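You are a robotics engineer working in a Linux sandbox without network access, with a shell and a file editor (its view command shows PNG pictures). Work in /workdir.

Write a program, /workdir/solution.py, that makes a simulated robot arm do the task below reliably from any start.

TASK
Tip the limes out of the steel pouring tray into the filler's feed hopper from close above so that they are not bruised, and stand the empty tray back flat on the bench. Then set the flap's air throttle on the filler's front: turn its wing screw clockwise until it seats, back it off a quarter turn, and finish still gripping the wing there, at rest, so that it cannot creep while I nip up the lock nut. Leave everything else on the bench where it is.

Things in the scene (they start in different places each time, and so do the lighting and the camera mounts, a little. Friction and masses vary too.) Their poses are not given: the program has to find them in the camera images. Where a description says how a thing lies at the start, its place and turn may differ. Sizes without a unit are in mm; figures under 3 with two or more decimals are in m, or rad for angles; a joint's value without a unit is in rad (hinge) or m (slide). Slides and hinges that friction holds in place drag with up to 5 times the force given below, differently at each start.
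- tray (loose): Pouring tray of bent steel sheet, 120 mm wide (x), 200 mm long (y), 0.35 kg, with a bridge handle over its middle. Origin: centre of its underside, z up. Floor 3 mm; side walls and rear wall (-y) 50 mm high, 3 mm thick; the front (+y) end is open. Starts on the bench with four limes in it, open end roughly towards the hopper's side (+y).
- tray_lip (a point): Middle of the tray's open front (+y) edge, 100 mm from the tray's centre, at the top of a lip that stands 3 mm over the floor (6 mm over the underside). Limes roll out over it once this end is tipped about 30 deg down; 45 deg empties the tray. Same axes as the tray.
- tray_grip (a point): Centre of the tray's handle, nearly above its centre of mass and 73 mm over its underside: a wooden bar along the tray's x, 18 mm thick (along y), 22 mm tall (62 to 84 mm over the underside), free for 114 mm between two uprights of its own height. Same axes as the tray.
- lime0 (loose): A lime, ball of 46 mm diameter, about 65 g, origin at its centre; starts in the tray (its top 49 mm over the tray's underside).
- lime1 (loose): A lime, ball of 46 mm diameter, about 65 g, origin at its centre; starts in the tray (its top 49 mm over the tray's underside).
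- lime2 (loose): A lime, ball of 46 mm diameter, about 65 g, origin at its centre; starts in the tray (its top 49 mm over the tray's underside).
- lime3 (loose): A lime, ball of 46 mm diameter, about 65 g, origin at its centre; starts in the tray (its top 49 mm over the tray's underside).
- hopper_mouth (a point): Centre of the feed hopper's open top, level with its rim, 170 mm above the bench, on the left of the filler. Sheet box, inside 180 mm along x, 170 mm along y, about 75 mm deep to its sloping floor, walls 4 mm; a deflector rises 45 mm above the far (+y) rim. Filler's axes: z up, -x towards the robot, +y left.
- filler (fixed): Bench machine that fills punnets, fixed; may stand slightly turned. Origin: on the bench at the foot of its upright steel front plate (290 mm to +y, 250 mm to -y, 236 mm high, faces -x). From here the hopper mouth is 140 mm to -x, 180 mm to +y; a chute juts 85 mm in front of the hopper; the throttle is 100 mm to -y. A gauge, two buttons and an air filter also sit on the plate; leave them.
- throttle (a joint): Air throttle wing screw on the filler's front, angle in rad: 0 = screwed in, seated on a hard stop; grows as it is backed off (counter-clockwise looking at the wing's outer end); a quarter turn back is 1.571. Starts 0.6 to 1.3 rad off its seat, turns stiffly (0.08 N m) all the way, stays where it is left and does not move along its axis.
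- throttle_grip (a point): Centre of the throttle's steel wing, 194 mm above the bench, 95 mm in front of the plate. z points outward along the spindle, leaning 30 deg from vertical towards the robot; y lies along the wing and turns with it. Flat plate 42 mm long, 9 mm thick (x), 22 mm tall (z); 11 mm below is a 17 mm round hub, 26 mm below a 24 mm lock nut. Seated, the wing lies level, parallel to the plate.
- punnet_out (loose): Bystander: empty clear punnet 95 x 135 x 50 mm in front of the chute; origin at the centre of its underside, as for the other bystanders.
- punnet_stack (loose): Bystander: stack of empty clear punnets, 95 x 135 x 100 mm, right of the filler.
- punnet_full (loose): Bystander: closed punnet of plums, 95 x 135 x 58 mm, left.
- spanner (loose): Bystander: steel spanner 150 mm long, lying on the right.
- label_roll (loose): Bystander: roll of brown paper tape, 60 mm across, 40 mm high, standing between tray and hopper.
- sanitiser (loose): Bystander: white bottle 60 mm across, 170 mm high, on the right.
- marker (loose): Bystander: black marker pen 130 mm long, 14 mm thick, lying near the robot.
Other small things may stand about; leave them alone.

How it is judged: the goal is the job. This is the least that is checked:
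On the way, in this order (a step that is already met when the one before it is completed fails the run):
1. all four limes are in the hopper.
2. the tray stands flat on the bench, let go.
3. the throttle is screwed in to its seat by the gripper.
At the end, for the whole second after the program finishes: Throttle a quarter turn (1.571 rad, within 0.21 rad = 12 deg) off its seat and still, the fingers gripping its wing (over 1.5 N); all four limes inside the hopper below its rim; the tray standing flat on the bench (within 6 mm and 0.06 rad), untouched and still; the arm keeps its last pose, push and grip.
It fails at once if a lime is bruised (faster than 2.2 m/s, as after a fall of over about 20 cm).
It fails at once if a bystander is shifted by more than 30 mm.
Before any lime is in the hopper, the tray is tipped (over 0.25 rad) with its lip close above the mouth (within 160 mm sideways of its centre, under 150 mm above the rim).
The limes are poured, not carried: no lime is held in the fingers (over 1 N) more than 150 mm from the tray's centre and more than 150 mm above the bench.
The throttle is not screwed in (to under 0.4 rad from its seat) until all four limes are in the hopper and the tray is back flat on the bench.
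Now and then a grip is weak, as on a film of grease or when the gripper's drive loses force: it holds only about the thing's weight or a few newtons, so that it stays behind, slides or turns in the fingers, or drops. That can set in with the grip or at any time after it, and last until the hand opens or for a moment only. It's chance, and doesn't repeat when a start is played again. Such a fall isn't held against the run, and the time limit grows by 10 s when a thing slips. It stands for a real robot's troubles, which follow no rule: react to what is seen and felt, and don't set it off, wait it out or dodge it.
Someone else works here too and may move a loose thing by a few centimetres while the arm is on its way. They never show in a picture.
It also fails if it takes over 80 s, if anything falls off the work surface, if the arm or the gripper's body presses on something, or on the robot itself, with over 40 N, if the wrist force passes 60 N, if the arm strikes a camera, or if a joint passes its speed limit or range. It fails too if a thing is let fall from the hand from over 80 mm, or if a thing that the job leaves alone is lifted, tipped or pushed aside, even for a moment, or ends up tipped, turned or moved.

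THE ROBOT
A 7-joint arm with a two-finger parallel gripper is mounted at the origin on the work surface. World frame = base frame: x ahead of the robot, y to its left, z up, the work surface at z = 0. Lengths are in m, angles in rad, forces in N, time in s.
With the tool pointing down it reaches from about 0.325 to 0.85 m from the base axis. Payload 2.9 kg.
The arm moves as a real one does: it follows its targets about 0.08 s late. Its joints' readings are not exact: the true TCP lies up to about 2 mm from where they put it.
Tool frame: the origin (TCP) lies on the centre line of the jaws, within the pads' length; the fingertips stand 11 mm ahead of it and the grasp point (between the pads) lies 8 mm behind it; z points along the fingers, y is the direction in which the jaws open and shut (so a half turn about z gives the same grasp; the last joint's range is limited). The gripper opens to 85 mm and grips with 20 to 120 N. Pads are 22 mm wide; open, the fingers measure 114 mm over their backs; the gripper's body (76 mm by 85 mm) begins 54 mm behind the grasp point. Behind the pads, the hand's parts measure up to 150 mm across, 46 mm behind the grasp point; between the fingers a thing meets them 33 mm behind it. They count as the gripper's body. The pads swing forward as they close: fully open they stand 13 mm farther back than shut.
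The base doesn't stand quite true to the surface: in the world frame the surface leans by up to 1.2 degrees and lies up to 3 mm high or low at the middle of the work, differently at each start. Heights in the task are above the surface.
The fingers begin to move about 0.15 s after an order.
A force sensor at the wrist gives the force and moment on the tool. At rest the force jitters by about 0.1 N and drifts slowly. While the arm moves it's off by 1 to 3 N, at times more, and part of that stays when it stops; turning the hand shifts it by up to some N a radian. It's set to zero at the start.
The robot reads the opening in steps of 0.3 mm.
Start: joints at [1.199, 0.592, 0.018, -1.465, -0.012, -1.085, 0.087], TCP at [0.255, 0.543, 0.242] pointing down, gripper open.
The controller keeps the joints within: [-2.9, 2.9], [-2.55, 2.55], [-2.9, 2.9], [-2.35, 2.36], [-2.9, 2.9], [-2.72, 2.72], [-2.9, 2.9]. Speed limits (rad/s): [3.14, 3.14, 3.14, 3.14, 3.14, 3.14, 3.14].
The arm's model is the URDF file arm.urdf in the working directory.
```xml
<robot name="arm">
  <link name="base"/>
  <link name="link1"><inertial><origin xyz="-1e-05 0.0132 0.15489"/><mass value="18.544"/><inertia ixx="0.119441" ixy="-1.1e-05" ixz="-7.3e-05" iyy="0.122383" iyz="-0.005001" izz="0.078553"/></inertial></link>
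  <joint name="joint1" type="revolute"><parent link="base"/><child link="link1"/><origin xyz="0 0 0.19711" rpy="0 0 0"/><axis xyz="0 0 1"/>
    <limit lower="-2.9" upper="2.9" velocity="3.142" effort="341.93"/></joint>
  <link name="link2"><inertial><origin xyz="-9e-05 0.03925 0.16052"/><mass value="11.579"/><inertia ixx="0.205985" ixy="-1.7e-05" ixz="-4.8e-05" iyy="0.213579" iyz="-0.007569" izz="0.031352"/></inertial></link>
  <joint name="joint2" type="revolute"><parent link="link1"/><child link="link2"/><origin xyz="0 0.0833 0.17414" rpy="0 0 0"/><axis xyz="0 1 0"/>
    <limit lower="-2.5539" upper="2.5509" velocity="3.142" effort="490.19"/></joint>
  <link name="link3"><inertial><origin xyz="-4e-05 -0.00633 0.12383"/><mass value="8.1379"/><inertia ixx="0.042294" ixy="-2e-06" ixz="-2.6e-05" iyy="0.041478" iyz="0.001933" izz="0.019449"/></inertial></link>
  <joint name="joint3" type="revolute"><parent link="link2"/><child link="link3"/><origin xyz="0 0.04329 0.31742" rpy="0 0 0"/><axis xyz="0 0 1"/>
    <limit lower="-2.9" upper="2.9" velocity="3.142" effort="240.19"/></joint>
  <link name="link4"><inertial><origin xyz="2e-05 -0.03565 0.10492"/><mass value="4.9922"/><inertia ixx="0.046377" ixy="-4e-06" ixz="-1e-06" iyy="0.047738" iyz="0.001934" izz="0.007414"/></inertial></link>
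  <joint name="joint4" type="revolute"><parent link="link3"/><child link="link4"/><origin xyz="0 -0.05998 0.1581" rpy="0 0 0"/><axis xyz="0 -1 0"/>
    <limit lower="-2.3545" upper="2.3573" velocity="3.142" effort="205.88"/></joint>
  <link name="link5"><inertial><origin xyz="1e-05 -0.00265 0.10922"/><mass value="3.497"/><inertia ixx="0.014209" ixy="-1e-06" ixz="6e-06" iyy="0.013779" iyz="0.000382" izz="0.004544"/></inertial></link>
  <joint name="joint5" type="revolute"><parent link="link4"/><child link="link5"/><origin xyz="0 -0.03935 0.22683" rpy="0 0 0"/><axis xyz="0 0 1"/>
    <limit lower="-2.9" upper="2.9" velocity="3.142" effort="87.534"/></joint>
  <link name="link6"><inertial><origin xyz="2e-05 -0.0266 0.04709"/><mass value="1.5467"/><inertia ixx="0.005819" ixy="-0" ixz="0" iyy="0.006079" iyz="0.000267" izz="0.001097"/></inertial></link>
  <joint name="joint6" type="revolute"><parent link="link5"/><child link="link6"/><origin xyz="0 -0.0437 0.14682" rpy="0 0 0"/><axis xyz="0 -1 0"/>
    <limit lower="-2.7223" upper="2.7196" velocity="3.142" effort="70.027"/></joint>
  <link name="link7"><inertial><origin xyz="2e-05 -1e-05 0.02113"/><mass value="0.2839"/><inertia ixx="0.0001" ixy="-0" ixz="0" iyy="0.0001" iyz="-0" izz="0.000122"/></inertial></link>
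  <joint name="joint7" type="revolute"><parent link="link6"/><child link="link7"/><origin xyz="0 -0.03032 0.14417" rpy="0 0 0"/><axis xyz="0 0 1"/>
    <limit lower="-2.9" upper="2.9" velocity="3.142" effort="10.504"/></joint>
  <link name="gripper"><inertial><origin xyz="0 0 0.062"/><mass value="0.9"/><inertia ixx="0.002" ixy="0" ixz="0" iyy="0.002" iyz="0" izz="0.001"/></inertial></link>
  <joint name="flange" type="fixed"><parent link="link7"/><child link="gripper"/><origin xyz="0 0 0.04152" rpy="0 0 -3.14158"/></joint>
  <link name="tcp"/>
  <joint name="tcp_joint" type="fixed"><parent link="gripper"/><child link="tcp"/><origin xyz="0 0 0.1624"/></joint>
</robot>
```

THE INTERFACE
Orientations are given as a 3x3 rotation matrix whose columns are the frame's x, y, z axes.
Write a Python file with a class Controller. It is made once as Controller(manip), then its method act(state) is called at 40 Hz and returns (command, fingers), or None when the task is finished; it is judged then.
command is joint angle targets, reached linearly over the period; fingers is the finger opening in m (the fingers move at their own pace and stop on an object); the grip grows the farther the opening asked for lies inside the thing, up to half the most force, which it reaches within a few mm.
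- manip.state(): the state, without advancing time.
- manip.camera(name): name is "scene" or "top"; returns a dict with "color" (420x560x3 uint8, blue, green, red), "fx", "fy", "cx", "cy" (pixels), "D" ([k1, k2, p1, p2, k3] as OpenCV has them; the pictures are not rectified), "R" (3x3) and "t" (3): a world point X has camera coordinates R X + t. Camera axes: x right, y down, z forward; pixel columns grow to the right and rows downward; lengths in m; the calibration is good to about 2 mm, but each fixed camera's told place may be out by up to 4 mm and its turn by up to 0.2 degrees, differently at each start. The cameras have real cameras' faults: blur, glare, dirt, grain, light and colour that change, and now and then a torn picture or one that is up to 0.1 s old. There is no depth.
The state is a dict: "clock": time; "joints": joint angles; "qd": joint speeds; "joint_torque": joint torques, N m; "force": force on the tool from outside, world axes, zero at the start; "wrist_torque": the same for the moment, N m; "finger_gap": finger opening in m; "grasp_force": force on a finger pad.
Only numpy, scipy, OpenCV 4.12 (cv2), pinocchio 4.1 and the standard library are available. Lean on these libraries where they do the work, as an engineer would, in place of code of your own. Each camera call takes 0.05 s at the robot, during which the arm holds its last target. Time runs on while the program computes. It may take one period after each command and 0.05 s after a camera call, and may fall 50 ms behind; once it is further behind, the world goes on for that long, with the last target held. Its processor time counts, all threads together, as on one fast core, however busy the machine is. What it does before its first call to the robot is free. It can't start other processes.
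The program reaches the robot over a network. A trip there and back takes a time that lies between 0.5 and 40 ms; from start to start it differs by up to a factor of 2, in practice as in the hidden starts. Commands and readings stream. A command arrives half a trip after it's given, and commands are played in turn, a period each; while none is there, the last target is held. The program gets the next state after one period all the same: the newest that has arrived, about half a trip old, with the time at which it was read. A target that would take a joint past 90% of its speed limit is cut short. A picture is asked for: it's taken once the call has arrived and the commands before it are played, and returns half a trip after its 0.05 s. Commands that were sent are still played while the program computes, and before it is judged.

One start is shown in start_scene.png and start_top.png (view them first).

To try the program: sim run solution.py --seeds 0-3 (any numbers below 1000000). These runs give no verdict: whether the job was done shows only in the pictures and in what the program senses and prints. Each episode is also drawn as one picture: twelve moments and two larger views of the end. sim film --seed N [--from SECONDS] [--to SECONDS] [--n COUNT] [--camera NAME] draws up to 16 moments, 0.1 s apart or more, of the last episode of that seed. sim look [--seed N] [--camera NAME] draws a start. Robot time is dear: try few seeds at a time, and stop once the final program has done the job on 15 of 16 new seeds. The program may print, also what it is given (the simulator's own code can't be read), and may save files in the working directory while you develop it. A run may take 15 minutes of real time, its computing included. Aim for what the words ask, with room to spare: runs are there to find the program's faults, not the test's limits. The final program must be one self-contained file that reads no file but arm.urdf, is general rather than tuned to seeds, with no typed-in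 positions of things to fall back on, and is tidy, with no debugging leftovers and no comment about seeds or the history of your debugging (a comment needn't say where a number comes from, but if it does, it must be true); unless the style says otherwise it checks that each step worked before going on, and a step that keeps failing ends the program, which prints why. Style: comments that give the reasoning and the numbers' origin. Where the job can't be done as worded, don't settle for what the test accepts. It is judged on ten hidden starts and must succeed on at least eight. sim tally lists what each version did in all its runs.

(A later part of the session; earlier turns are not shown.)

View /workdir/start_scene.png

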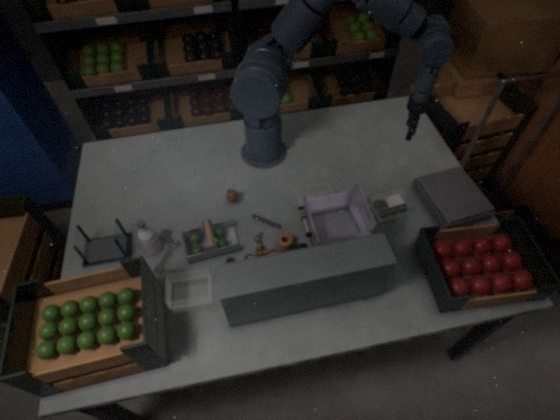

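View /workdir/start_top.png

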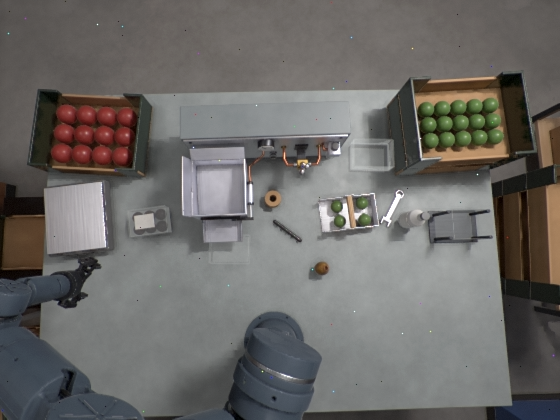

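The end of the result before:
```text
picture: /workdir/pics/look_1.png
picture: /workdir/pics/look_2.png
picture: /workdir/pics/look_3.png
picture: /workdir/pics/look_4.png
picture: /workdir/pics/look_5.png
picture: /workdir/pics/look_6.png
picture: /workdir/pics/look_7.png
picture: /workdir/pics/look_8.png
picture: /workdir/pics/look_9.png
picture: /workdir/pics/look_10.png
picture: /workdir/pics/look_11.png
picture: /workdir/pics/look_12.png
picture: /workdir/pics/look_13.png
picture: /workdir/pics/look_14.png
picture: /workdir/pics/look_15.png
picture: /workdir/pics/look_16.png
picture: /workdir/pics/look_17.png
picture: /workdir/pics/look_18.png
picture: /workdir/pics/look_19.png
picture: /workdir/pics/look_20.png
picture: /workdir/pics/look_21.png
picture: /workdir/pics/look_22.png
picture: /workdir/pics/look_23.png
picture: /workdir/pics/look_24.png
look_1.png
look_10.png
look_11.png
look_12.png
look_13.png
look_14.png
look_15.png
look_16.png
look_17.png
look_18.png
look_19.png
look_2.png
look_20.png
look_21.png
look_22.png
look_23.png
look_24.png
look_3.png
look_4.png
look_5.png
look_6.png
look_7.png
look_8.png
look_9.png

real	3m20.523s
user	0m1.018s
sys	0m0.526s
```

```bash
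cd /workdir; python3 -c "
import cv2,numpy as np
ims=[cv2.imread(f'pics/look_{i}.png') for i in range(1,25)];print(ims[0].shape)
k=ims[0].shape[1]/560
ims=[cv2.resize(cv2.resize(i,(560,420))[90:290,150:450],None,fx=1.6,fy=1.6,interpolation=cv2.INTER_CUBIC) for i in ims]
for j,i in enumerate(ims): cv2.putText(i,str(j+8),(5,20),0,.7,(0,255,255),2)
cv2.imwrite('/tmp/a.png',np.vstack([np.hstack(ims[i:i+4]) for i in range(0,24,4)]))"
```

View /tmp/a.png

```text
(420, 560, 3)
```

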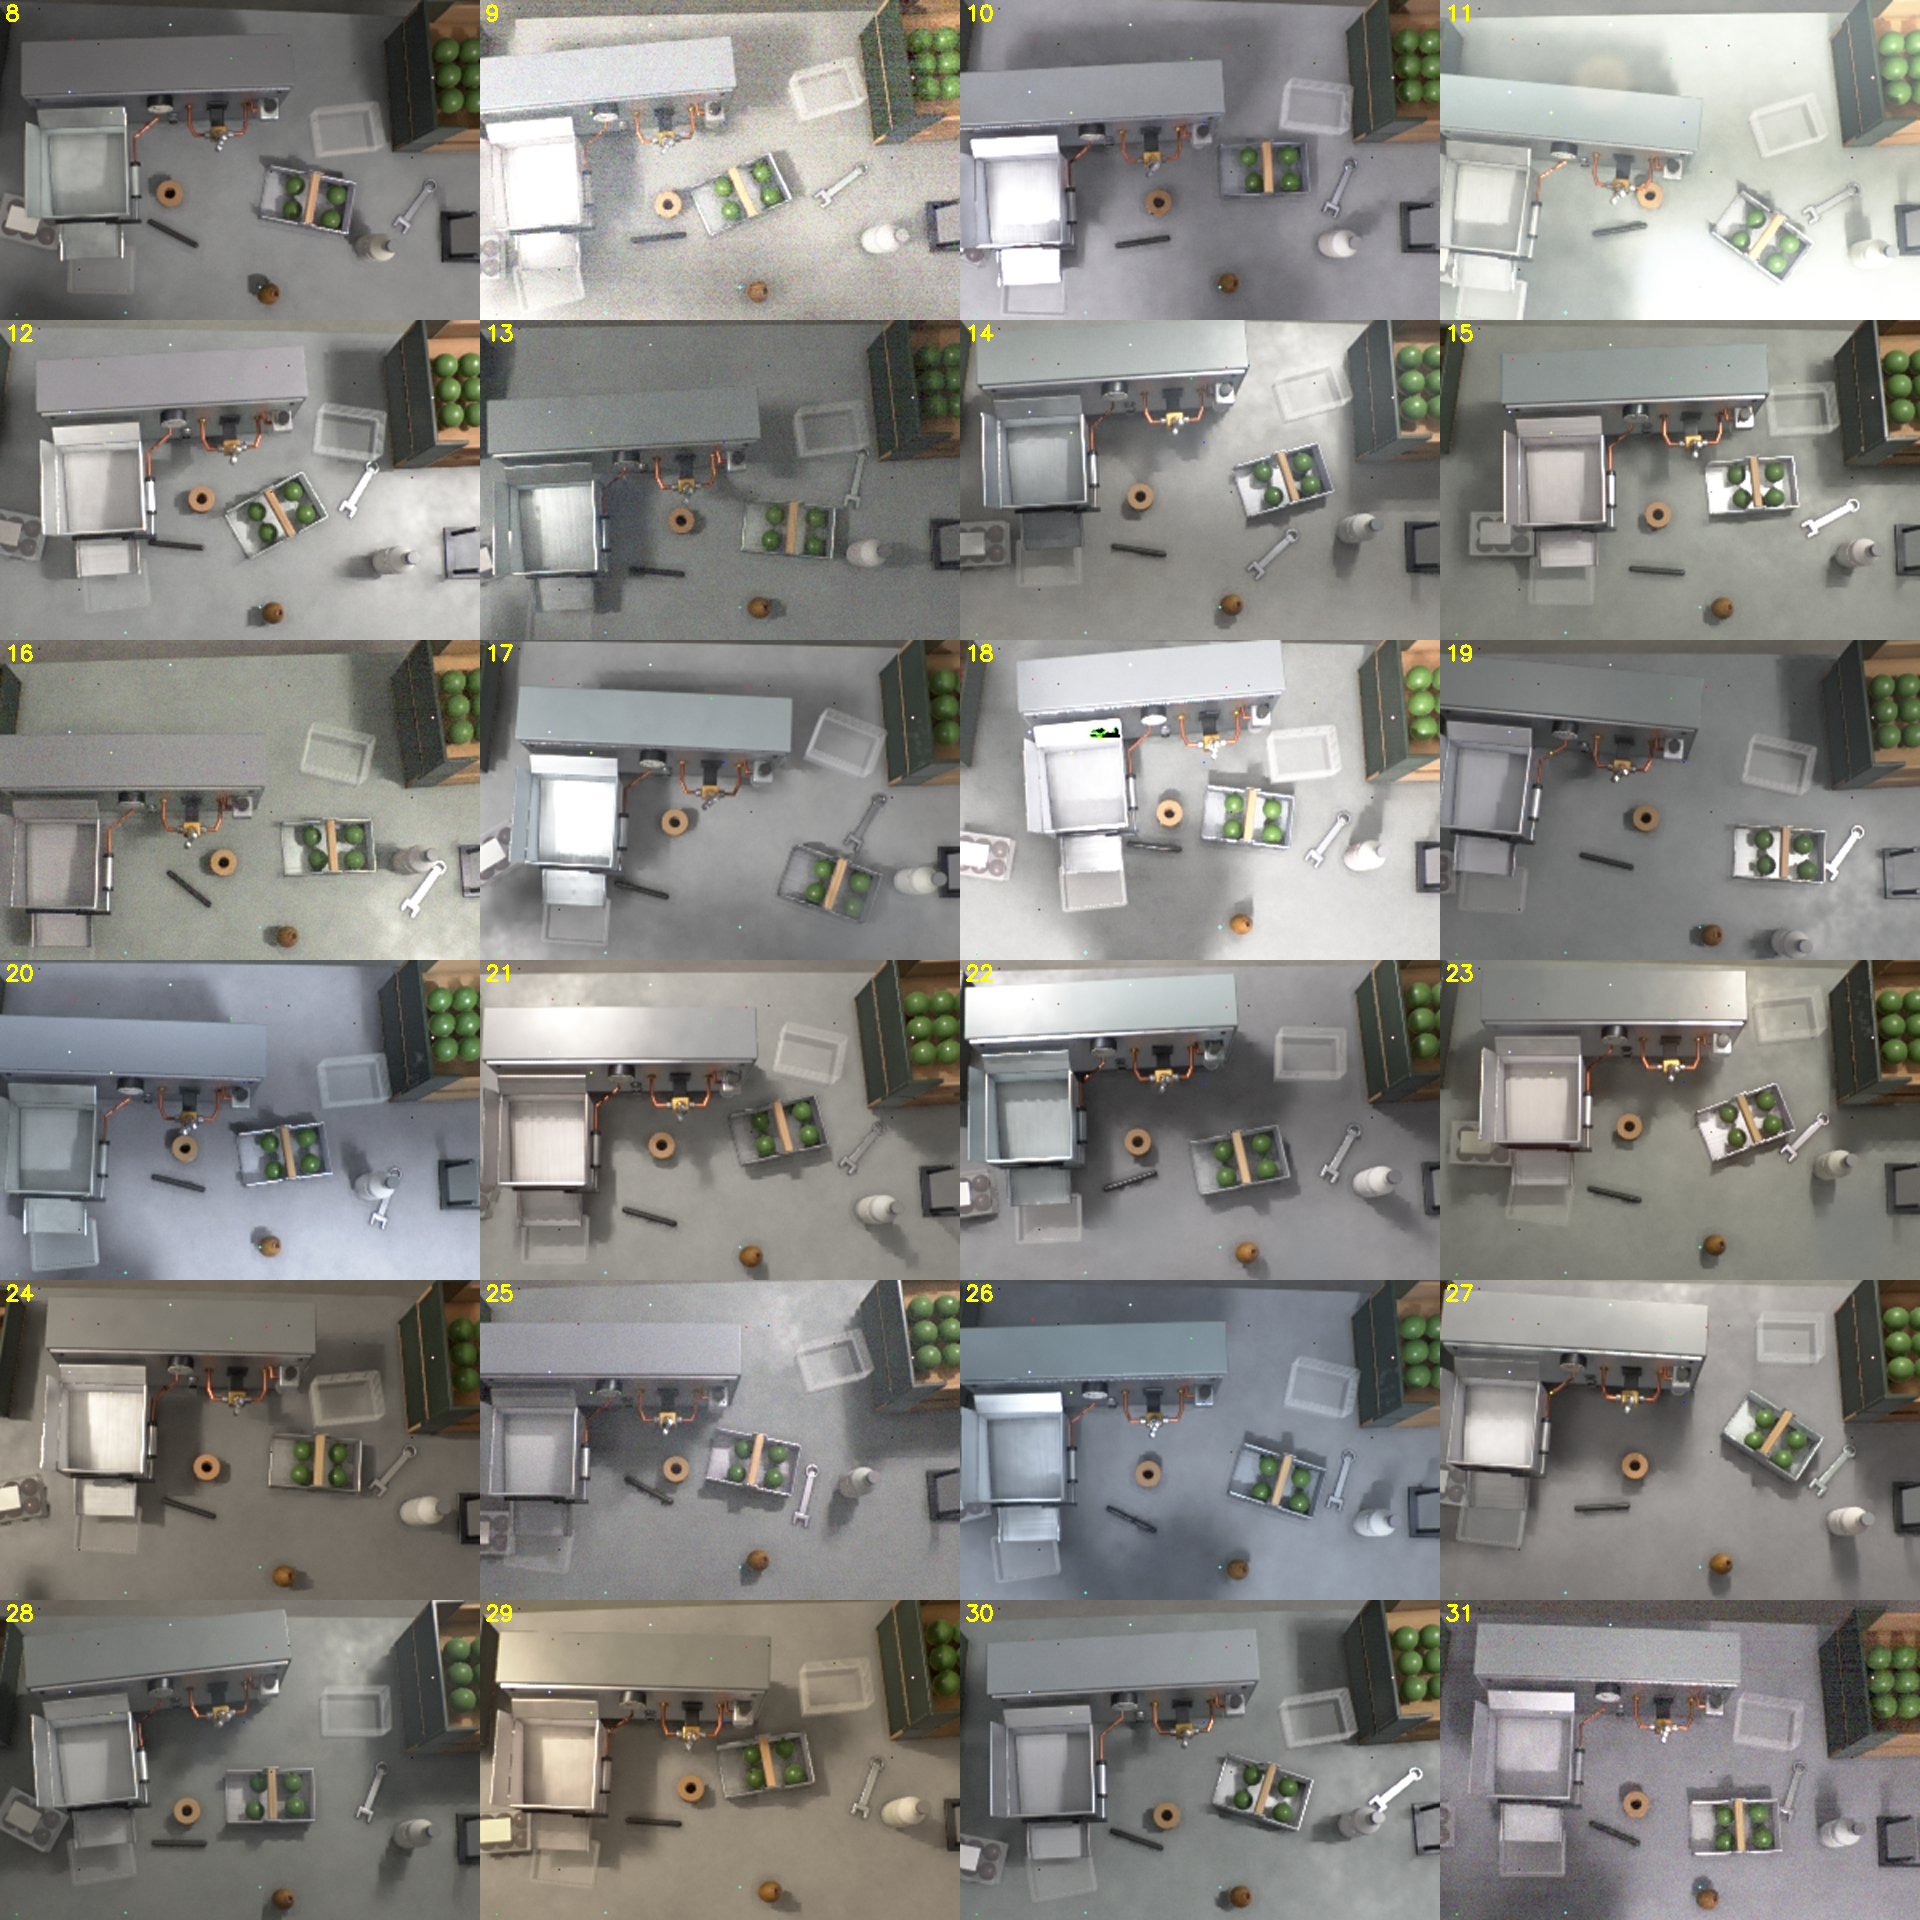

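```bash
cd /workdir/dev; cat > p1.py <<'E'
"""Pour the limes into the filler's hopper, stand the tray back, and set the air throttle.

The top camera finds the filler and the tray by matching models of their edges and colours.
That is good to a few mm, so heights and the throttle's axis are then taken by touch.
Units: m, rad, N, s. Dimensions come from the task description unless a comment says otherwise.
"""
import os

import cv2
import numpy as np
import pinocchio as pin
from scipy.ndimage import convolve1d
from scipy.spatial.transform import Rotation, Slerp

DT = 0.025
UP = np.array([0.0, 0.0, 1.0])


class Failed(Exception):
    """A step cannot be done; the message says why."""


# ---------------------------------------------------------------- poses (4x4 matrices)

def shift(x=0.0, y=0.0, z=0.0):
    pose = np.eye(4)
    pose[:3, 3] = x, y, z
    return pose


def turn(axis, angle):
    pose = np.eye(4)
    pose[:3, :3] = pin.exp3(angle * np.eye(3)["xyz".index(axis)])
    return pose


def planar(x, y, yaw, z=0.0):
    return shift(x, y, z) @ turn("z", yaw)


def yaw_of(pose):
    return np.arctan2(pose[1, 0], pose[0, 0])


def apply(pose, points):
    return np.asarray(points) @ pose[:3, :3].T + pose[:3, 3]


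inv = np.linalg.inv


def along(corners, step):
    """Points spaced along a polyline, and the line's direction at each."""
    points, tangents = [], []
    for a, b in zip(np.array(corners[:-1], float), np.array(corners[1:], float)):
        length = np.linalg.norm(b - a)
        n = max(1, round(length / step))
        points += [a + (b - a) * (i + 0.5) / n for i in range(n)]
        tangents += [(b - a) / length] * n
    return np.array(points), np.array(tangents)


# ---------------------------------------------------------------- vision

class View:
    """An undistorted picture, reduced to maps that hardly depend on the lighting."""

    def __init__(self, shots):
        cam = shots[0]
        self.K = np.array([[cam["fx"], 0, cam["cx"]], [0, cam["fy"], cam["cy"]], [0, 0, 1]])
        self.R, self.t = np.array(cam["R"]), np.array(cam["t"])
        self.eye = -self.R.T @ self.t
        # The median over the shots removes grain and the odd torn picture.
        image = np.median([s["color"] for s in shots], axis=0).astype(np.float32)
        image = cv2.undistort(image, self.K, np.array(cam["D"]))
        # Most of the picture's middle is grey bench, which gives the white balance.
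        h, w = image.shape[:2]
        middle = image[h // 4:3 * h // 4, w // 4:3 * w // 4].reshape(-1, 3)[::7] + 1
        lit = middle[middle.max(1) < 250]
        image /= np.median(lit / lit.mean(1, keepdims=True), axis=0)
        self.image = image + 0.08 * np.median(middle) + 1

    def maps(self, blur):
        """Channels: edge direction as (cos, sin) of twice its angle, wood or copper, lime green."""
        image = cv2.GaussianBlur(self.image, (0, 0), blur)
        total = image.sum(2)
        gx, gy = (cv2.Sobel(np.log(total), -1, *d) / 8 for d in ((1, 0), (0, 1)))
        norm = gx * gx + gy * gy + (0.025 / blur) ** 2
        b, g, r = cv2.split(image)
        warm = np.clip(np.minimum((r - b) / 2, r - g) / total / 0.07, 0, None)
        green = np.clip(np.minimum(g - r, g - b) / total / 0.06, 0, None)
        return cv2.merge([(gx * gx - gy * gy) / norm, 2 * gx * gy / norm,
                          np.tanh(warm), np.tanh(green)])

    def homogeneous(self, points):
        return (np.asarray(points) @ self.R.T + self.t) @ self.K.T

    def pixels(self, points):
        p = self.homogeneous(points)
        return p[..., :2] / p[..., 2:]

    def sample(self, maps, points, offsets):
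        """The maps at every point (columns) moved by every world offset (rows)."""
        p = self.homogeneous(points).T.astype(np.float32)
        d = (self.K @ self.R @ offsets.T).astype(np.float32)
        u, v, w = (p[i][None] + d[i][:, None] for i in range(3))
        return cv2.remap(maps, u / w, v / w, cv2.INTER_LINEAR)


class Model:
    """A thing's look: polylines that show as edges, and weighted ones that show a colour."""

    WARM, GREEN = 2, 3

    def __init__(self, edges, colours):
        self.edges, self.colours = edges, colours

    def scores(self, view, maps, step, offsets, attitude):
        """Match at each offset, for the thing turned by the 3x3 attitude."""
        points, tangents = (np.vstack(part) @ attitude.T
                            for part in zip(*(along(line, step) for line in self.edges)))
        centre = offsets.mean(0)
        d = view.pixels(points + centre + 0.01 * tangents) - view.pixels(points + centre)
        twice = 2 * np.arctan2(d[:, 1], d[:, 0])
        points, weights = [points], [np.zeros((len(points), 4))]
        weights[0][:, :2] = -np.c_[np.cos(twice), np.sin(twice)] / len(twice)
        for line, channel, weight in self.colours:
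            points.append(along(line, step / 2)[0] @ attitude.T)
            weights.append(np.zeros((len(points[-1]), 4)))
            weights[-1][:, channel] = weight / len(points[-1])
        seen = view.sample(maps, np.vstack(points), offsets)
        return seen.reshape(len(offsets), -1) @ np.vstack(weights).ravel().astype(np.float32)

    def find(self, view, guess, reach, swing, yaw_step):
        """Best upright pose within reach (x, y) and swing (yaw) of a guess, and its score."""
        x, y, z = guess[:3, 3]
        yaw, cell = yaw_of(guess), 0.007
        for blur, step in ((1.6, 0.03), (1.0, 0.008), (0.8, 0.005)):
            maps = view.maps(blur)
            nx, ny, nyaw = (int(np.ceil(r)) for r in (reach[0] / cell, reach[1] / cell, swing / yaw_step))
            grid = np.mgrid[-nx:nx + 1, -ny:ny + 1, 0:1].reshape(3, -1).T * cell + (x, y, z)
            yaws = yaw + yaw_step * np.arange(-nyaw, nyaw + 1)
            score = np.array([self.scores(view, maps, step, grid, turn("z", a)[:3, :3]) for a in yaws])
            i, j = np.unravel_index(score.argmax(), score.shape)
            yaw, (x, y, z) = yaws[i], grid[j]
            reach, swing, cell, yaw_step = (1.5 * cell,) * 2, 1.5 * yaw_step, cell / 4, yaw_step / 4
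        return planar(x, y, yaw, z), score.max()


def bar(x, y, z):
    return [(-x, y, z), (x, y, z)]


# The housing's top and the copper pipes beside the throttle were measured in the pictures.
FILLER = Model(
    edges=[[(0.003, -0.246, 0.24), (0.003, 0.29, 0.24), (0.115, 0.29, 0.24), (0.115, -0.246, 0.24),
            (0.003, -0.246, 0.24)],
           [(-0.05, 0.091, 0.17), (-0.234, 0.091, 0.17)], [(-0.234, 0.091, 0.17), (-0.234, 0.267, 0.17)]],
    colours=[([(-0.063, -0.1 + s * 0.032, 0.139), (-0.063, -0.1 + s * 0.052, 0.139),
               (-0.045, -0.1 + s * 0.06, 0.15), (-0.005, -0.1 + s * 0.06, 0.15)], Model.WARM, 0.5)
             for s in (-1, 1)])

# A warm bar with nothing warm beside or beyond it, between the tray's three walls.
TRAY = Model(
    edges=[[(0.06, 0.1, 0.05), (0.06, -0.1, 0.05), (-0.06, -0.1, 0.05), (-0.06, 0.1, 0.05)],
           bar(0.055, -0.009, 0.08), bar(0.055, 0.009, 0.08)],
    colours=[(bar(0.06, y, 0.08), Model.WARM, w) for y, w in
             ((-0.006, 0.35), (0, 0.3), (0.006, 0.35), (-0.017, -0.4), (0.017, -0.4))]
    + [([(s * 0.064, 0, 0.08), (s * 0.072, 0, 0.08)], Model.WARM, -0.15) for s in (-1, 1)])
E
cat > t1.py <<'E'
from p1 import *
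import pickle,time
def shots(s):
    if s<8: return pickle.load(open(f'../data/s{s}.pkl','rb'))[0]['top']
    c=dict(shots(5)[0]); c['color']=cv2.imread(f'../pics/look_{s-7}.png'); return [c]
cv2.setNumThreads(1)
ims=[];PF=[];PT=[]
for s in range(32):
    t=time.process_time();v=View(shots(s));t1=time.process_time()
    f,sf=FILLER.find(v,shift(.65,0),(.25,.35),.25,.025);t2=time.process_time()
    tr,st=TRAY.find(v,shift(.5,-.15),(.25,.35),.9,.1);t3=time.process_time()
    r=inv(f)@tr;PF.append(f);PT.append(tr)
    print(s,f[:2,3].round(3),round(yaw_of(f),3),round(sf,2),tr[:2,3].round(3),round(yaw_of(tr),2),round(st,2),'rel',r[:2,3].round(3),np.round([t1-t,t2-t1,t3-t2],2))
    im=cv2.resize(np.clip(v.image*110/np.median(v.image),0,255).astype(np.uint8),None,fx=3,fy=3,interpolation=cv2.INTER_CUBIC)
    for M,p in((FILLER,f),(TRAY,tr)):
        for l in M.edges+[c[0] for c in M.colours if c[2]>0]:
            for u in v.pixels(apply(p,along(l,.012)[0])): cv2.circle(im,tuple(np.round(u*3+1).astype(int).tolist()),1,(0,0,255),-1)
    ims.append(cv2.resize(im[270:870,420:1260],None,fx=.57,fy=.57,interpolation=cv2.INTER_AREA))
pickle.dump((PF,PT),open('poses.pkl','wb'))
cv2.imwrite('/tmp/a.png',np.vstack([np.hstack(ims[i:i+4]) for i in range(0,32,4)]))
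E
OMP_NUM_THREADS=1 python3 t1.py
```

View /tmp/a.png

```text
0 [ 0.651 -0.026] -0.123 1.33 [ 0.507 -0.24 ] 0.32 1.21 rel [-0.117 -0.23 ] [0.77 0.38 0.34]
1 [0.587 0.092] 0.116 1.35 [ 0.524 -0.125] 0.14 1.11 rel [-0.088 -0.209] [0.62 0.8  0.31]
2 [ 0.723 -0.024] 0.022 1.64 [ 0.353 -0.296] -0.48 1.21 rel [-0.376 -0.263] [0.06 0.35 0.31]
3 [0.715 0.079] 0.005 1.56 [ 0.354 -0.3  ] -0.27 1.19 rel [-0.363 -0.377] [0.18 0.35 0.3 ]
4 [0.637 0.117] -0.036 1.53 [ 0.516 -0.132] -0.2 1.39 rel [-0.112 -0.254] [0.08 0.66 0.47]
5 [0.618 0.037] -0.002 1.34 [ 0.41 -0.29] -0.4 1.12 rel [-0.208 -0.327] [0.34 0.49 0.47]
6 [0.702 0.11 ] -0.022 1.43 [ 0.452 -0.19 ] 0.12 1.24 rel [-0.244 -0.305] [0.2  0.37 0.32]
7 [0.699 0.134] -0.07 1.46 [ 0.506 -0.205] 0.49 1.29 rel [-0.169 -0.352] [0.07 0.37 0.31]
8 [0.647 0.05 ] 0.036 1.32 [ 0.46  -0.258] -0.22 1.24 rel [-0.198 -0.301] [0.03 0.37 0.31]
9 [0.629 0.12 ] 0.086 1.15 [ 0.472 -0.147] 0.41 0.72 rel [-0.179 -0.253] [0.02 0.36 0.45]
10 [0.59  0.107] 0.055 1.41 [ 0.529 -0.249] 0.03 1.25 rel [-0.08  -0.352] [0.03 0.54 0.38]
11 [0.546 0.117] -0.119 1.14 [ 0.374 -0.284] -0.66 0.63 rel [-0.123 -0.419] [0.02 0.46 0.33]
12 [0.658 0.022] 0.072 1.21 [ 0.47  -0.182] 0.49 1.15 rel [-0.202 -0.191] [0.02 0.35 0.31]
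13 [0.573 0.077] 0.053 1.29 [ 0.432 -0.255] -0.11 1.11 rel [-0.159 -0.324] [0.02 0.64 0.36]
14 [0.721 0.058] 0.045 1.06 [ 0.547 -0.294] 0.26 1.24 rel [-0.19  -0.344] [0.02 0.37 0.31]
15 [ 0.667 -0.022] 0.048 1.12 [ 0.533 -0.267] 0.07 1.06 rel [-0.146 -0.238] [0.02 0.35 0.31]
16 [0.531 0.105] -0.009 1.19 [ 0.438 -0.3  ] 0.1 1.14 rel [-0.089 -0.405] [0.02 0.36 0.3 ]
17 [0.617 0.021] -0.061 1.53 [ 0.349 -0.343] -0.35 1.1 rel [-0.245 -0.38 ] [0.02 0.35 0.31]
18 [ 0.705 -0.019] 0.081 1.27 [ 0.512 -0.208] -0.12 0.81 rel [-0.207 -0.173] [0.02 0.35 0.34]
19 [0.671 0.118] -0.109 1.23 [ 0.425 -0.325] -0.07 1.07 rel [-0.197 -0.466] [0.02 0.37 0.32]
20 [0.6   0.109] -0.061 1.35 [ 0.475 -0.203] 0.12 1.19 rel [-0.105 -0.319] [0.02 0.38 0.36]
21 [0.626 0.087] -0.006 1.47 [ 0.525 -0.238] 0.21 1.22 rel [-0.098 -0.326] [0.03 0.37 0.34]
22 [0.681 0.08 ] 0.034 1.49 [ 0.454 -0.191] 0.19 1.24 rel [-0.236 -0.263] [0.02 0.42 0.31]
23 [0.716 0.022] -0.014 1.36 [ 0.542 -0.252] 0.34 1.1 rel [-0.171 -0.276] [0.02 0.37 0.36]
24 [0.682 0.007] -0.025 1.39 [ 0.498 -0.275] -0.08 1.14 rel [-0.177 -0.286] [0.02 0.52 0.33]
25 [0.64  0.113] 0.011 1.03 [ 0.496 -0.175] -0.22 1.21 rel [-0.147 -0.287] [0.02 0.35 0.3 ]
26 [0.634 0.101] 0.034 1.36 [ 0.457 -0.277] -0.33 1.3 rel [-0.19  -0.372] [0.02 0.35 0.35]
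27 [0.689 0.102] -0.066 1.33 [ 0.555 -0.313] -0.6 1.36 rel [-0.107 -0.423] [0.03 0.37 0.3 ]
28 [0.687 0.049] 0.075 1.06 [ 0.464 -0.17 ] 0.01 1.21 rel [-0.239 -0.202] [0.02 0.35 0.31]
29 [0.657 0.06 ] -0.039 1.32 [ 0.54  -0.204] 0.16 1.23 rel [-0.107 -0.268] [0.02 0.37 0.31]
30 [0.65  0.038] 0.039 1.39 [ 0.475 -0.24 ] -0.33 1.23 rel [-0.187 -0.271] [0.02 0.35 0.3 ]
31 [0.667 0.036] -0.053 1.31 [ 0.4   -0.226] 0.0 1.13 rel [-0.253 -0.276] [0.02 0.35 0.32]
```

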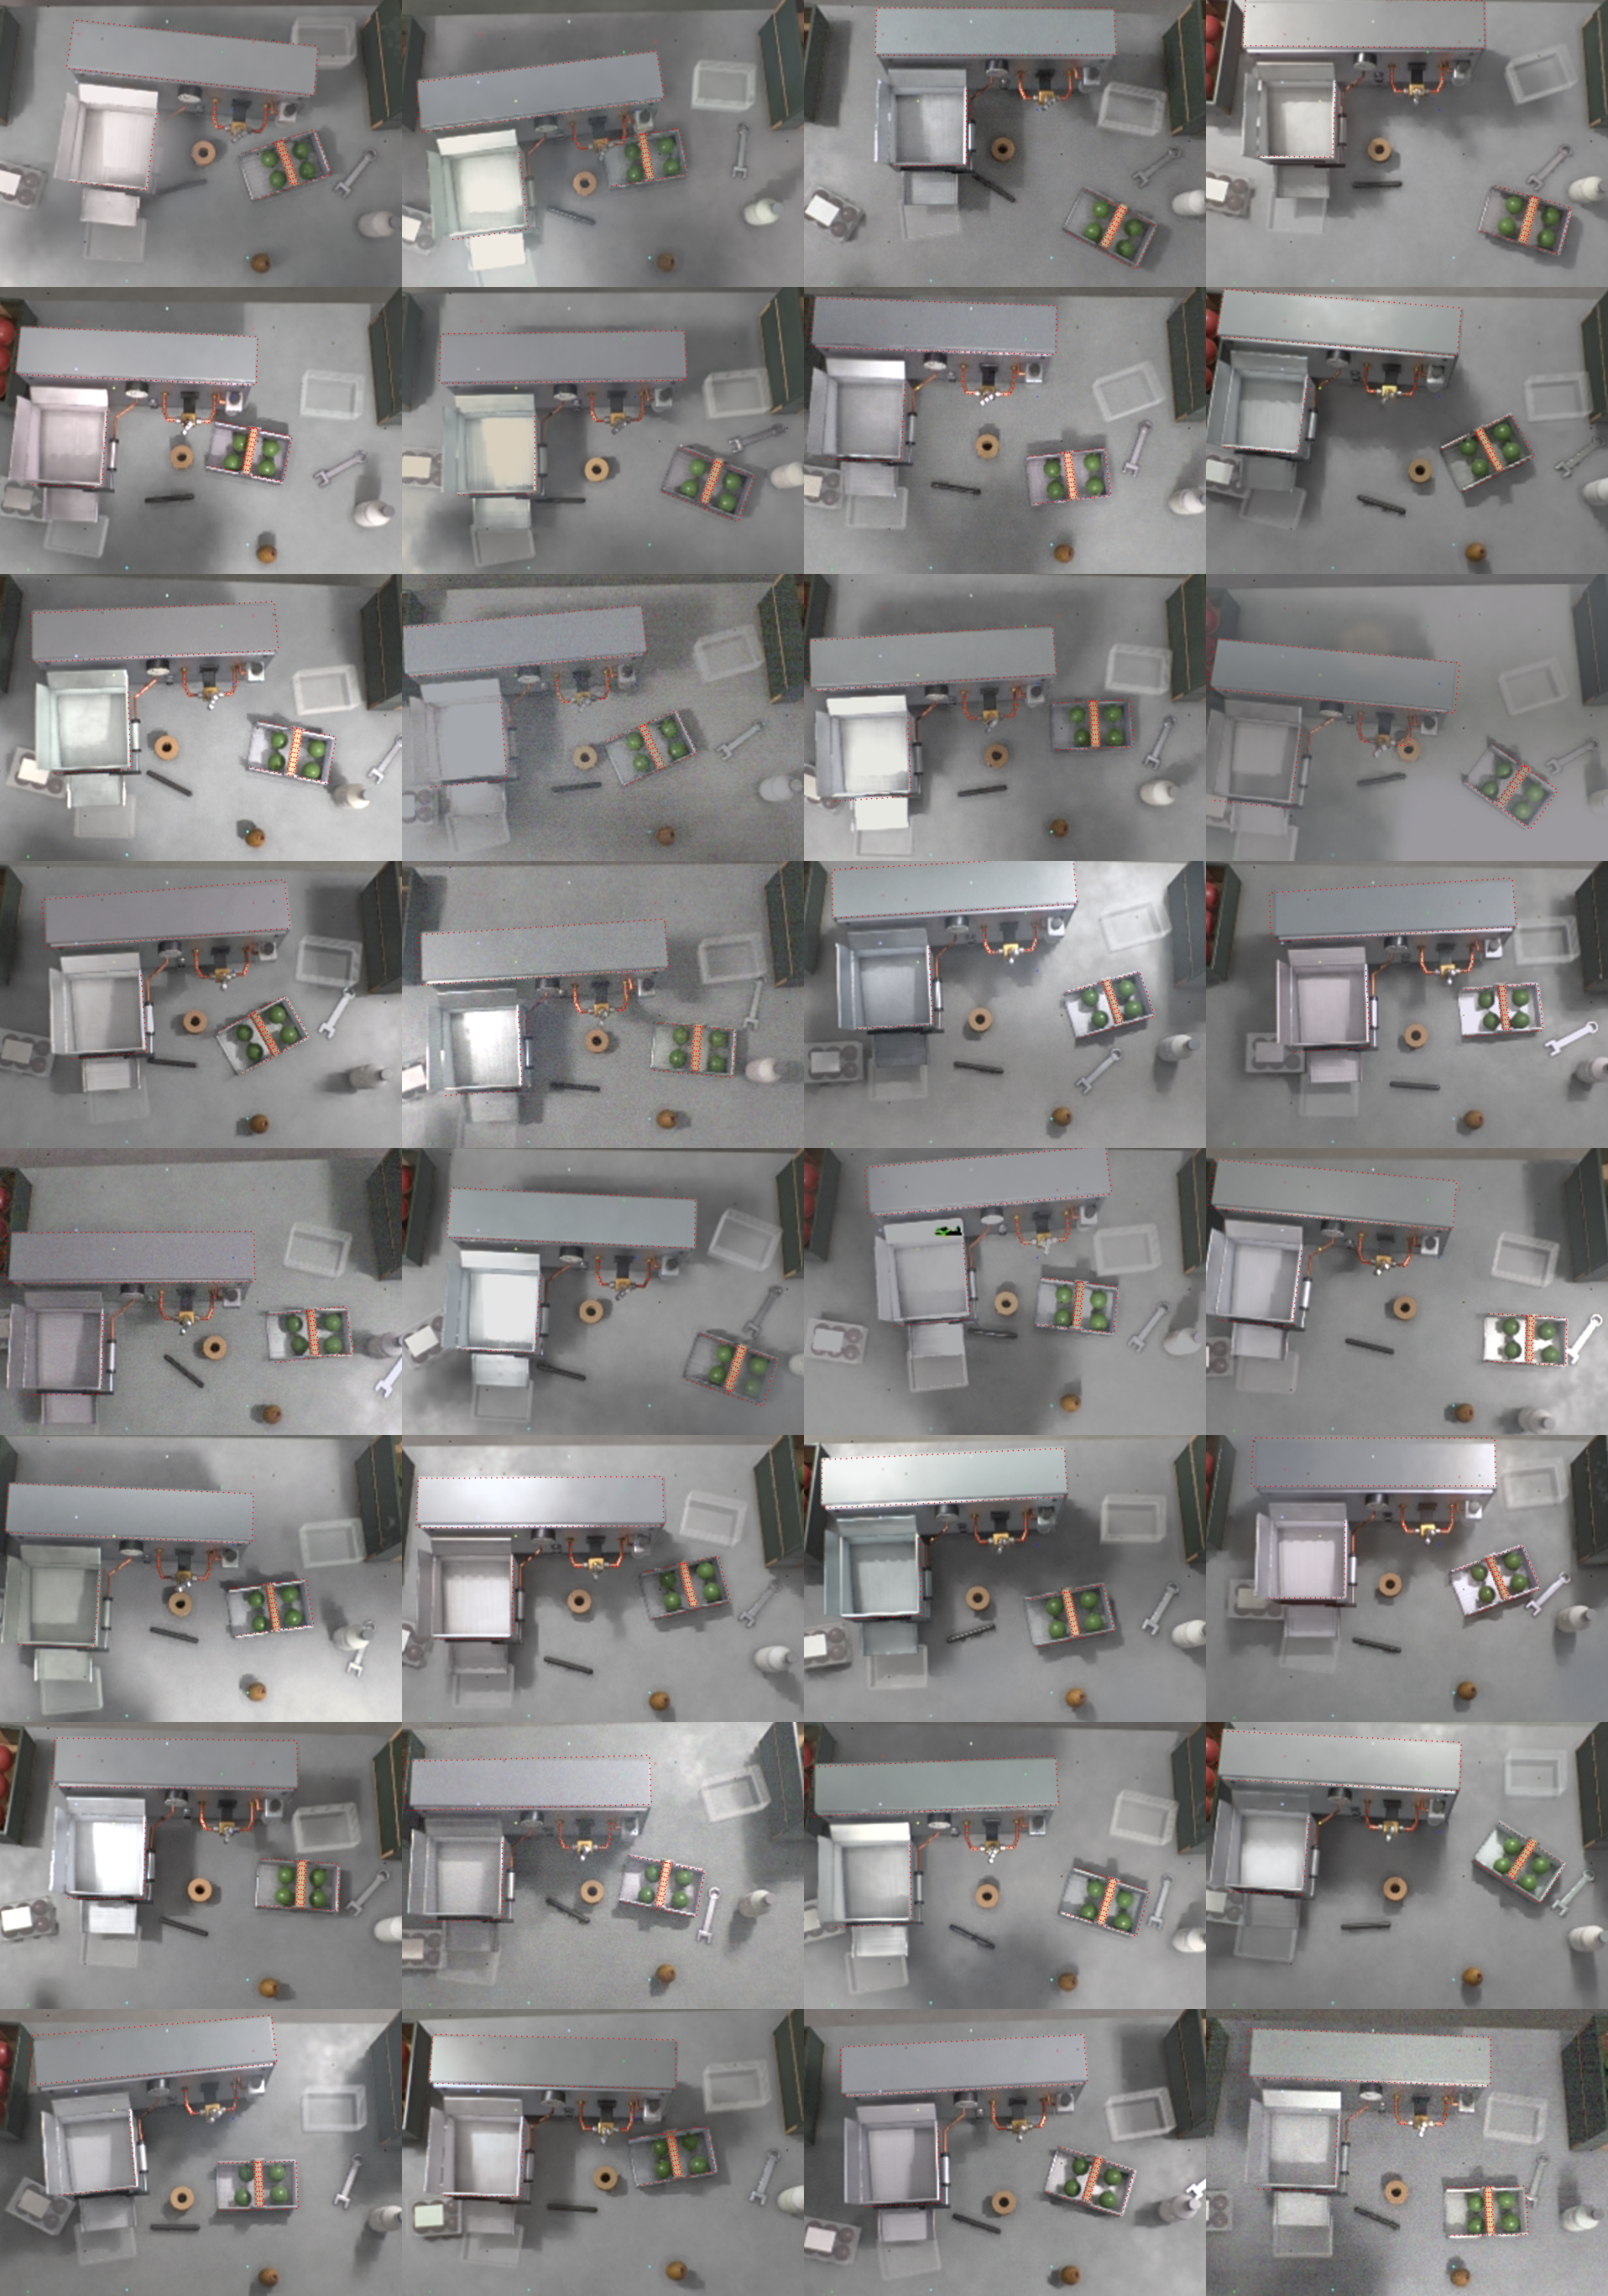

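```bash
cd /workdir/dev; cat > k.py <<'E'
from p1 import *
from scipy.optimize import minimize
m=pin.buildModelFromUrdf('../arm.urdf');d=m.createData();F=m.getFrameId('tcp')
def fk(q): pin.framesForwardKinematics(m,d,q); return d.oMf[F].homogeneous.copy()
q0=np.array([1.199, 0.592, 0.018, -1.465, -0.012, -1.085, 0.087]);print(fk(q0).round(3))
def ik(T,q,q3):
    q=q.copy();q[2]=q3
    for i in range(200):
        C=fk(q);e=np.r_[T[:3,3]-C[:3,3],pin.log3(T[:3,:3]@C[:3,:3].T)]
        if abs(e).max()<1e-6: return q
        J=pin.computeFrameJacobian(m,d,q,F,pin.LOCAL_WORLD_ALIGNED).copy();J[:,2]=0
        dq=J.T@np.linalg.solve(J@J.T+1e-4*np.eye(6),e);q+=dq*min(1,.2/abs(dq).max())
    return q*np.nan
np.set_printoptions(precision=2,suppress=True,linewidth=150)
for fx,fy in((.56,.1),(.56,-.03),(.59,.1),(.73,0)):
  for back in(0,.05):
   for q3 in(-1.2,-.8,-.4,0,.4,.8,1.2):
    T=shift(fx-.095,fy-.1,.194)@turn('y',-np.pi/6)@shift(z=back)@turn('z',.8+np.pi/2)@turn('x',np.pi)
    print(fx,fy,back,q3,ik(T,q0*[0,1,1,1,1,1,1],q3))
E
python3 k.py
```

```text
[[ 0.424  0.905  0.     0.255]
 [ 0.905 -0.424 -0.     0.543]
 [-0.     0.001 -1.     0.242]
 [ 0.     0.     0.     1.   ]]
0.56 0.1 0 -1.2 [ 0.72  0.95 -1.2  -2.01  1.69 -0.84  2.51]
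0.56 0.1 0 -0.8 [ 0.69  0.67 -0.8  -2.41 -0.89  0.51 -1.3 ]
0.56 0.1 0 -0.4 [ 0.47  0.42 -0.4  -2.41 -0.45  0.2  -1.76]
0.56 0.1 0 0 [nan nan nan nan nan nan nan]
0.56 0.1 0 0.4 [nan nan nan nan nan nan nan]
0.56 0.1 0 0.8 [-0.96  0.16  0.8  -2.65 -3.04 -0.14  0.47]
0.56 0.1 0 1.2 [-1.18  0.14  1.2  -2.78 -2.62 -0.25  0.21]
0.56 0.1 0.05 -1.2 [ 0.82  0.78 -1.2  -2.02  1.48 -0.72  2.68]
0.56 0.1 0.05 -0.8 [ 0.73  0.44 -0.8  -2.43 -1.09  0.31 -1.16]
0.56 0.1 0.05 -0.4 [ 0.5   0.23 -0.4  -2.44 -0.6   0.04 -1.63]
0.56 0.1 0.05 0 [nan nan nan nan nan nan nan]
0.56 0.1 0.05 0.4 [nan nan nan nan nan nan nan]
0.56 0.1 0.05 0.8 [nan nan nan nan nan nan nan]
0.56 0.1 0.05 1.2 [nan nan nan nan nan nan nan]
0.56 -0.03 0 -1.2 [ 0.28  0.98 -1.2  -1.94  1.69 -1.07  2.2 ]
0.56 -0.03 0 -0.8 [ 0.2   0.67 -0.8  -2.36 -1.18  0.69 -1.46]
0.56 -0.03 0 -0.4 [-0.07  0.43 -0.4  -2.43 -1.11  0.4  -1.6 ]
0.56 -0.03 0 0 [-0.36  0.29  0.   -2.5  -0.89  0.23 -1.81]
0.56 -0.03 0 0.4 [-0.63  0.2   0.4  -2.55 -0.45  0.11 -2.16]
0.56 -0.03 0 0.8 [nan nan nan nan nan nan nan]
0.56 -0.03 0 1.2 [nan nan nan nan nan nan nan]
0.56 -0.03 0.05 -1.2 [ 0.33  0.82 -1.2  -1.95  1.52 -0.99  2.29]
0.56 -0.03 0.05 -0.8 [ 0.17  0.47 -0.8  -2.37 -1.43  0.57 -1.31]
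0.56 -0.03 0.05 -0.4 [-0.02  0.28 -0.4  -2.11  0.85 -0.4  -3.49]
0.56 -0.03 0.05 0 [-0.34  0.15  0.   -2.24  0.6  -0.3  -3.25]
0.56 -0.03 0.05 0.4 [-0.68  0.05  0.4  -2.37  0.52 -0.25 -3.13]
0.56 -0.03 0.05 0.8 [-1.03 -0.04  0.8  -2.46  0.62 -0.24 -3.16]
0.56 -0.03 0.05 1.2 [-1.39 -0.14  1.2  -2.5   0.92 -0.27 -3.37]
0.59 0.1 0 -1.2 [ 0.7   0.99 -1.2  -1.94  1.68 -0.86  2.57]
0.59 0.1 0 -0.8 [ 0.65  0.7  -0.8  -2.34 -0.97  0.51 -1.22]
0.59 0.1 0 -0.4 [ 0.43  0.45 -0.4  -2.36 -0.6   0.2  -1.64]
0.59 0.1 0 0 [nan nan nan nan nan nan nan]
0.59 0.1 0 0.4 [nan nan nan nan nan nan nan]
0.59 0.1 0 0.8 [-0.91  0.21  0.8  -2.64 -2.73 -0.18  0.18]
0.59 0.1 0 1.2 [-1.12  0.21  1.2  -2.75 -2.37 -0.3  -0.01]
0.59 0.1 0.05 -1.2 [ 0.78  0.83 -1.2  -1.95  1.49 -0.77  2.71]
0.59 0.1 0.05 -0.8 [ 0.67  0.49 -0.8  -2.37 -1.19  0.35 -1.08]
0.59 0.1 0.05 -0.4 [ 0.41  0.28 -0.4  -2.42 -0.94  0.1  -1.35]
0.59 0.1 0.05 0 [nan nan nan nan nan nan nan]
0.59 0.1 0.05 0.4 [nan nan nan nan nan nan nan]
0.59 0.1 0.05 0.8 [nan nan nan nan nan nan nan]
0.59 0.1 0.05 1.2 [nan nan nan nan nan nan nan]
0.73 0 0 -1.2 [ 0.36  1.15 -1.2  -1.54  1.64 -1.02  2.66]
0.73 0 0 -0.8 [ 0.28  0.87 -0.8  -1.59  1.28 -0.68 -3.51]
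0.73 0 0 -0.4 [ 0.11  0.66 -0.4  -1.7   0.86 -0.42 -3.25]
0.73 0 0 0 [-0.12  0.51  0.   -1.89  0.27 -0.22 -2.74]
0.73 0 0 0.4 [-0.66  0.45  0.4  -2.23 -2.14 -0.01 -0.57]
0.73 0 0 0.8 [-0.89  0.43  0.8  -2.34 -1.78 -0.2  -0.86]
0.73 0 0 1.2 [-1.13  0.49  1.2  -2.42 -1.67 -0.4  -0.91]
0.73 0 0.05 -1.2 [ 0.39  1.04 -1.2  -1.58  1.53 -1.01  2.69]
0.73 0 0.05 -0.8 [ 0.31  0.76 -0.8  -1.63  1.15 -0.67 -3.42]
0.73 0 0.05 -0.4 [ 0.13  0.55 -0.4  -1.75  0.71 -0.44 -3.11]
0.73 0 0.05 0 [-0.12  0.4   0.   -1.93  0.22 -0.29 -2.69]
0.73 0 0.05 0.4 [-0.45  0.31  0.4  -2.16 -0.38 -0.19 -2.11]
0.73 0 0.05 0.8 [-0.84  0.26  0.8  -2.36 -1.11 -0.15 -1.41]
0.73 0 0.05 1.2 [-1.16  0.27  1.2  -2.45 -1.37 -0.24 -1.11]
```

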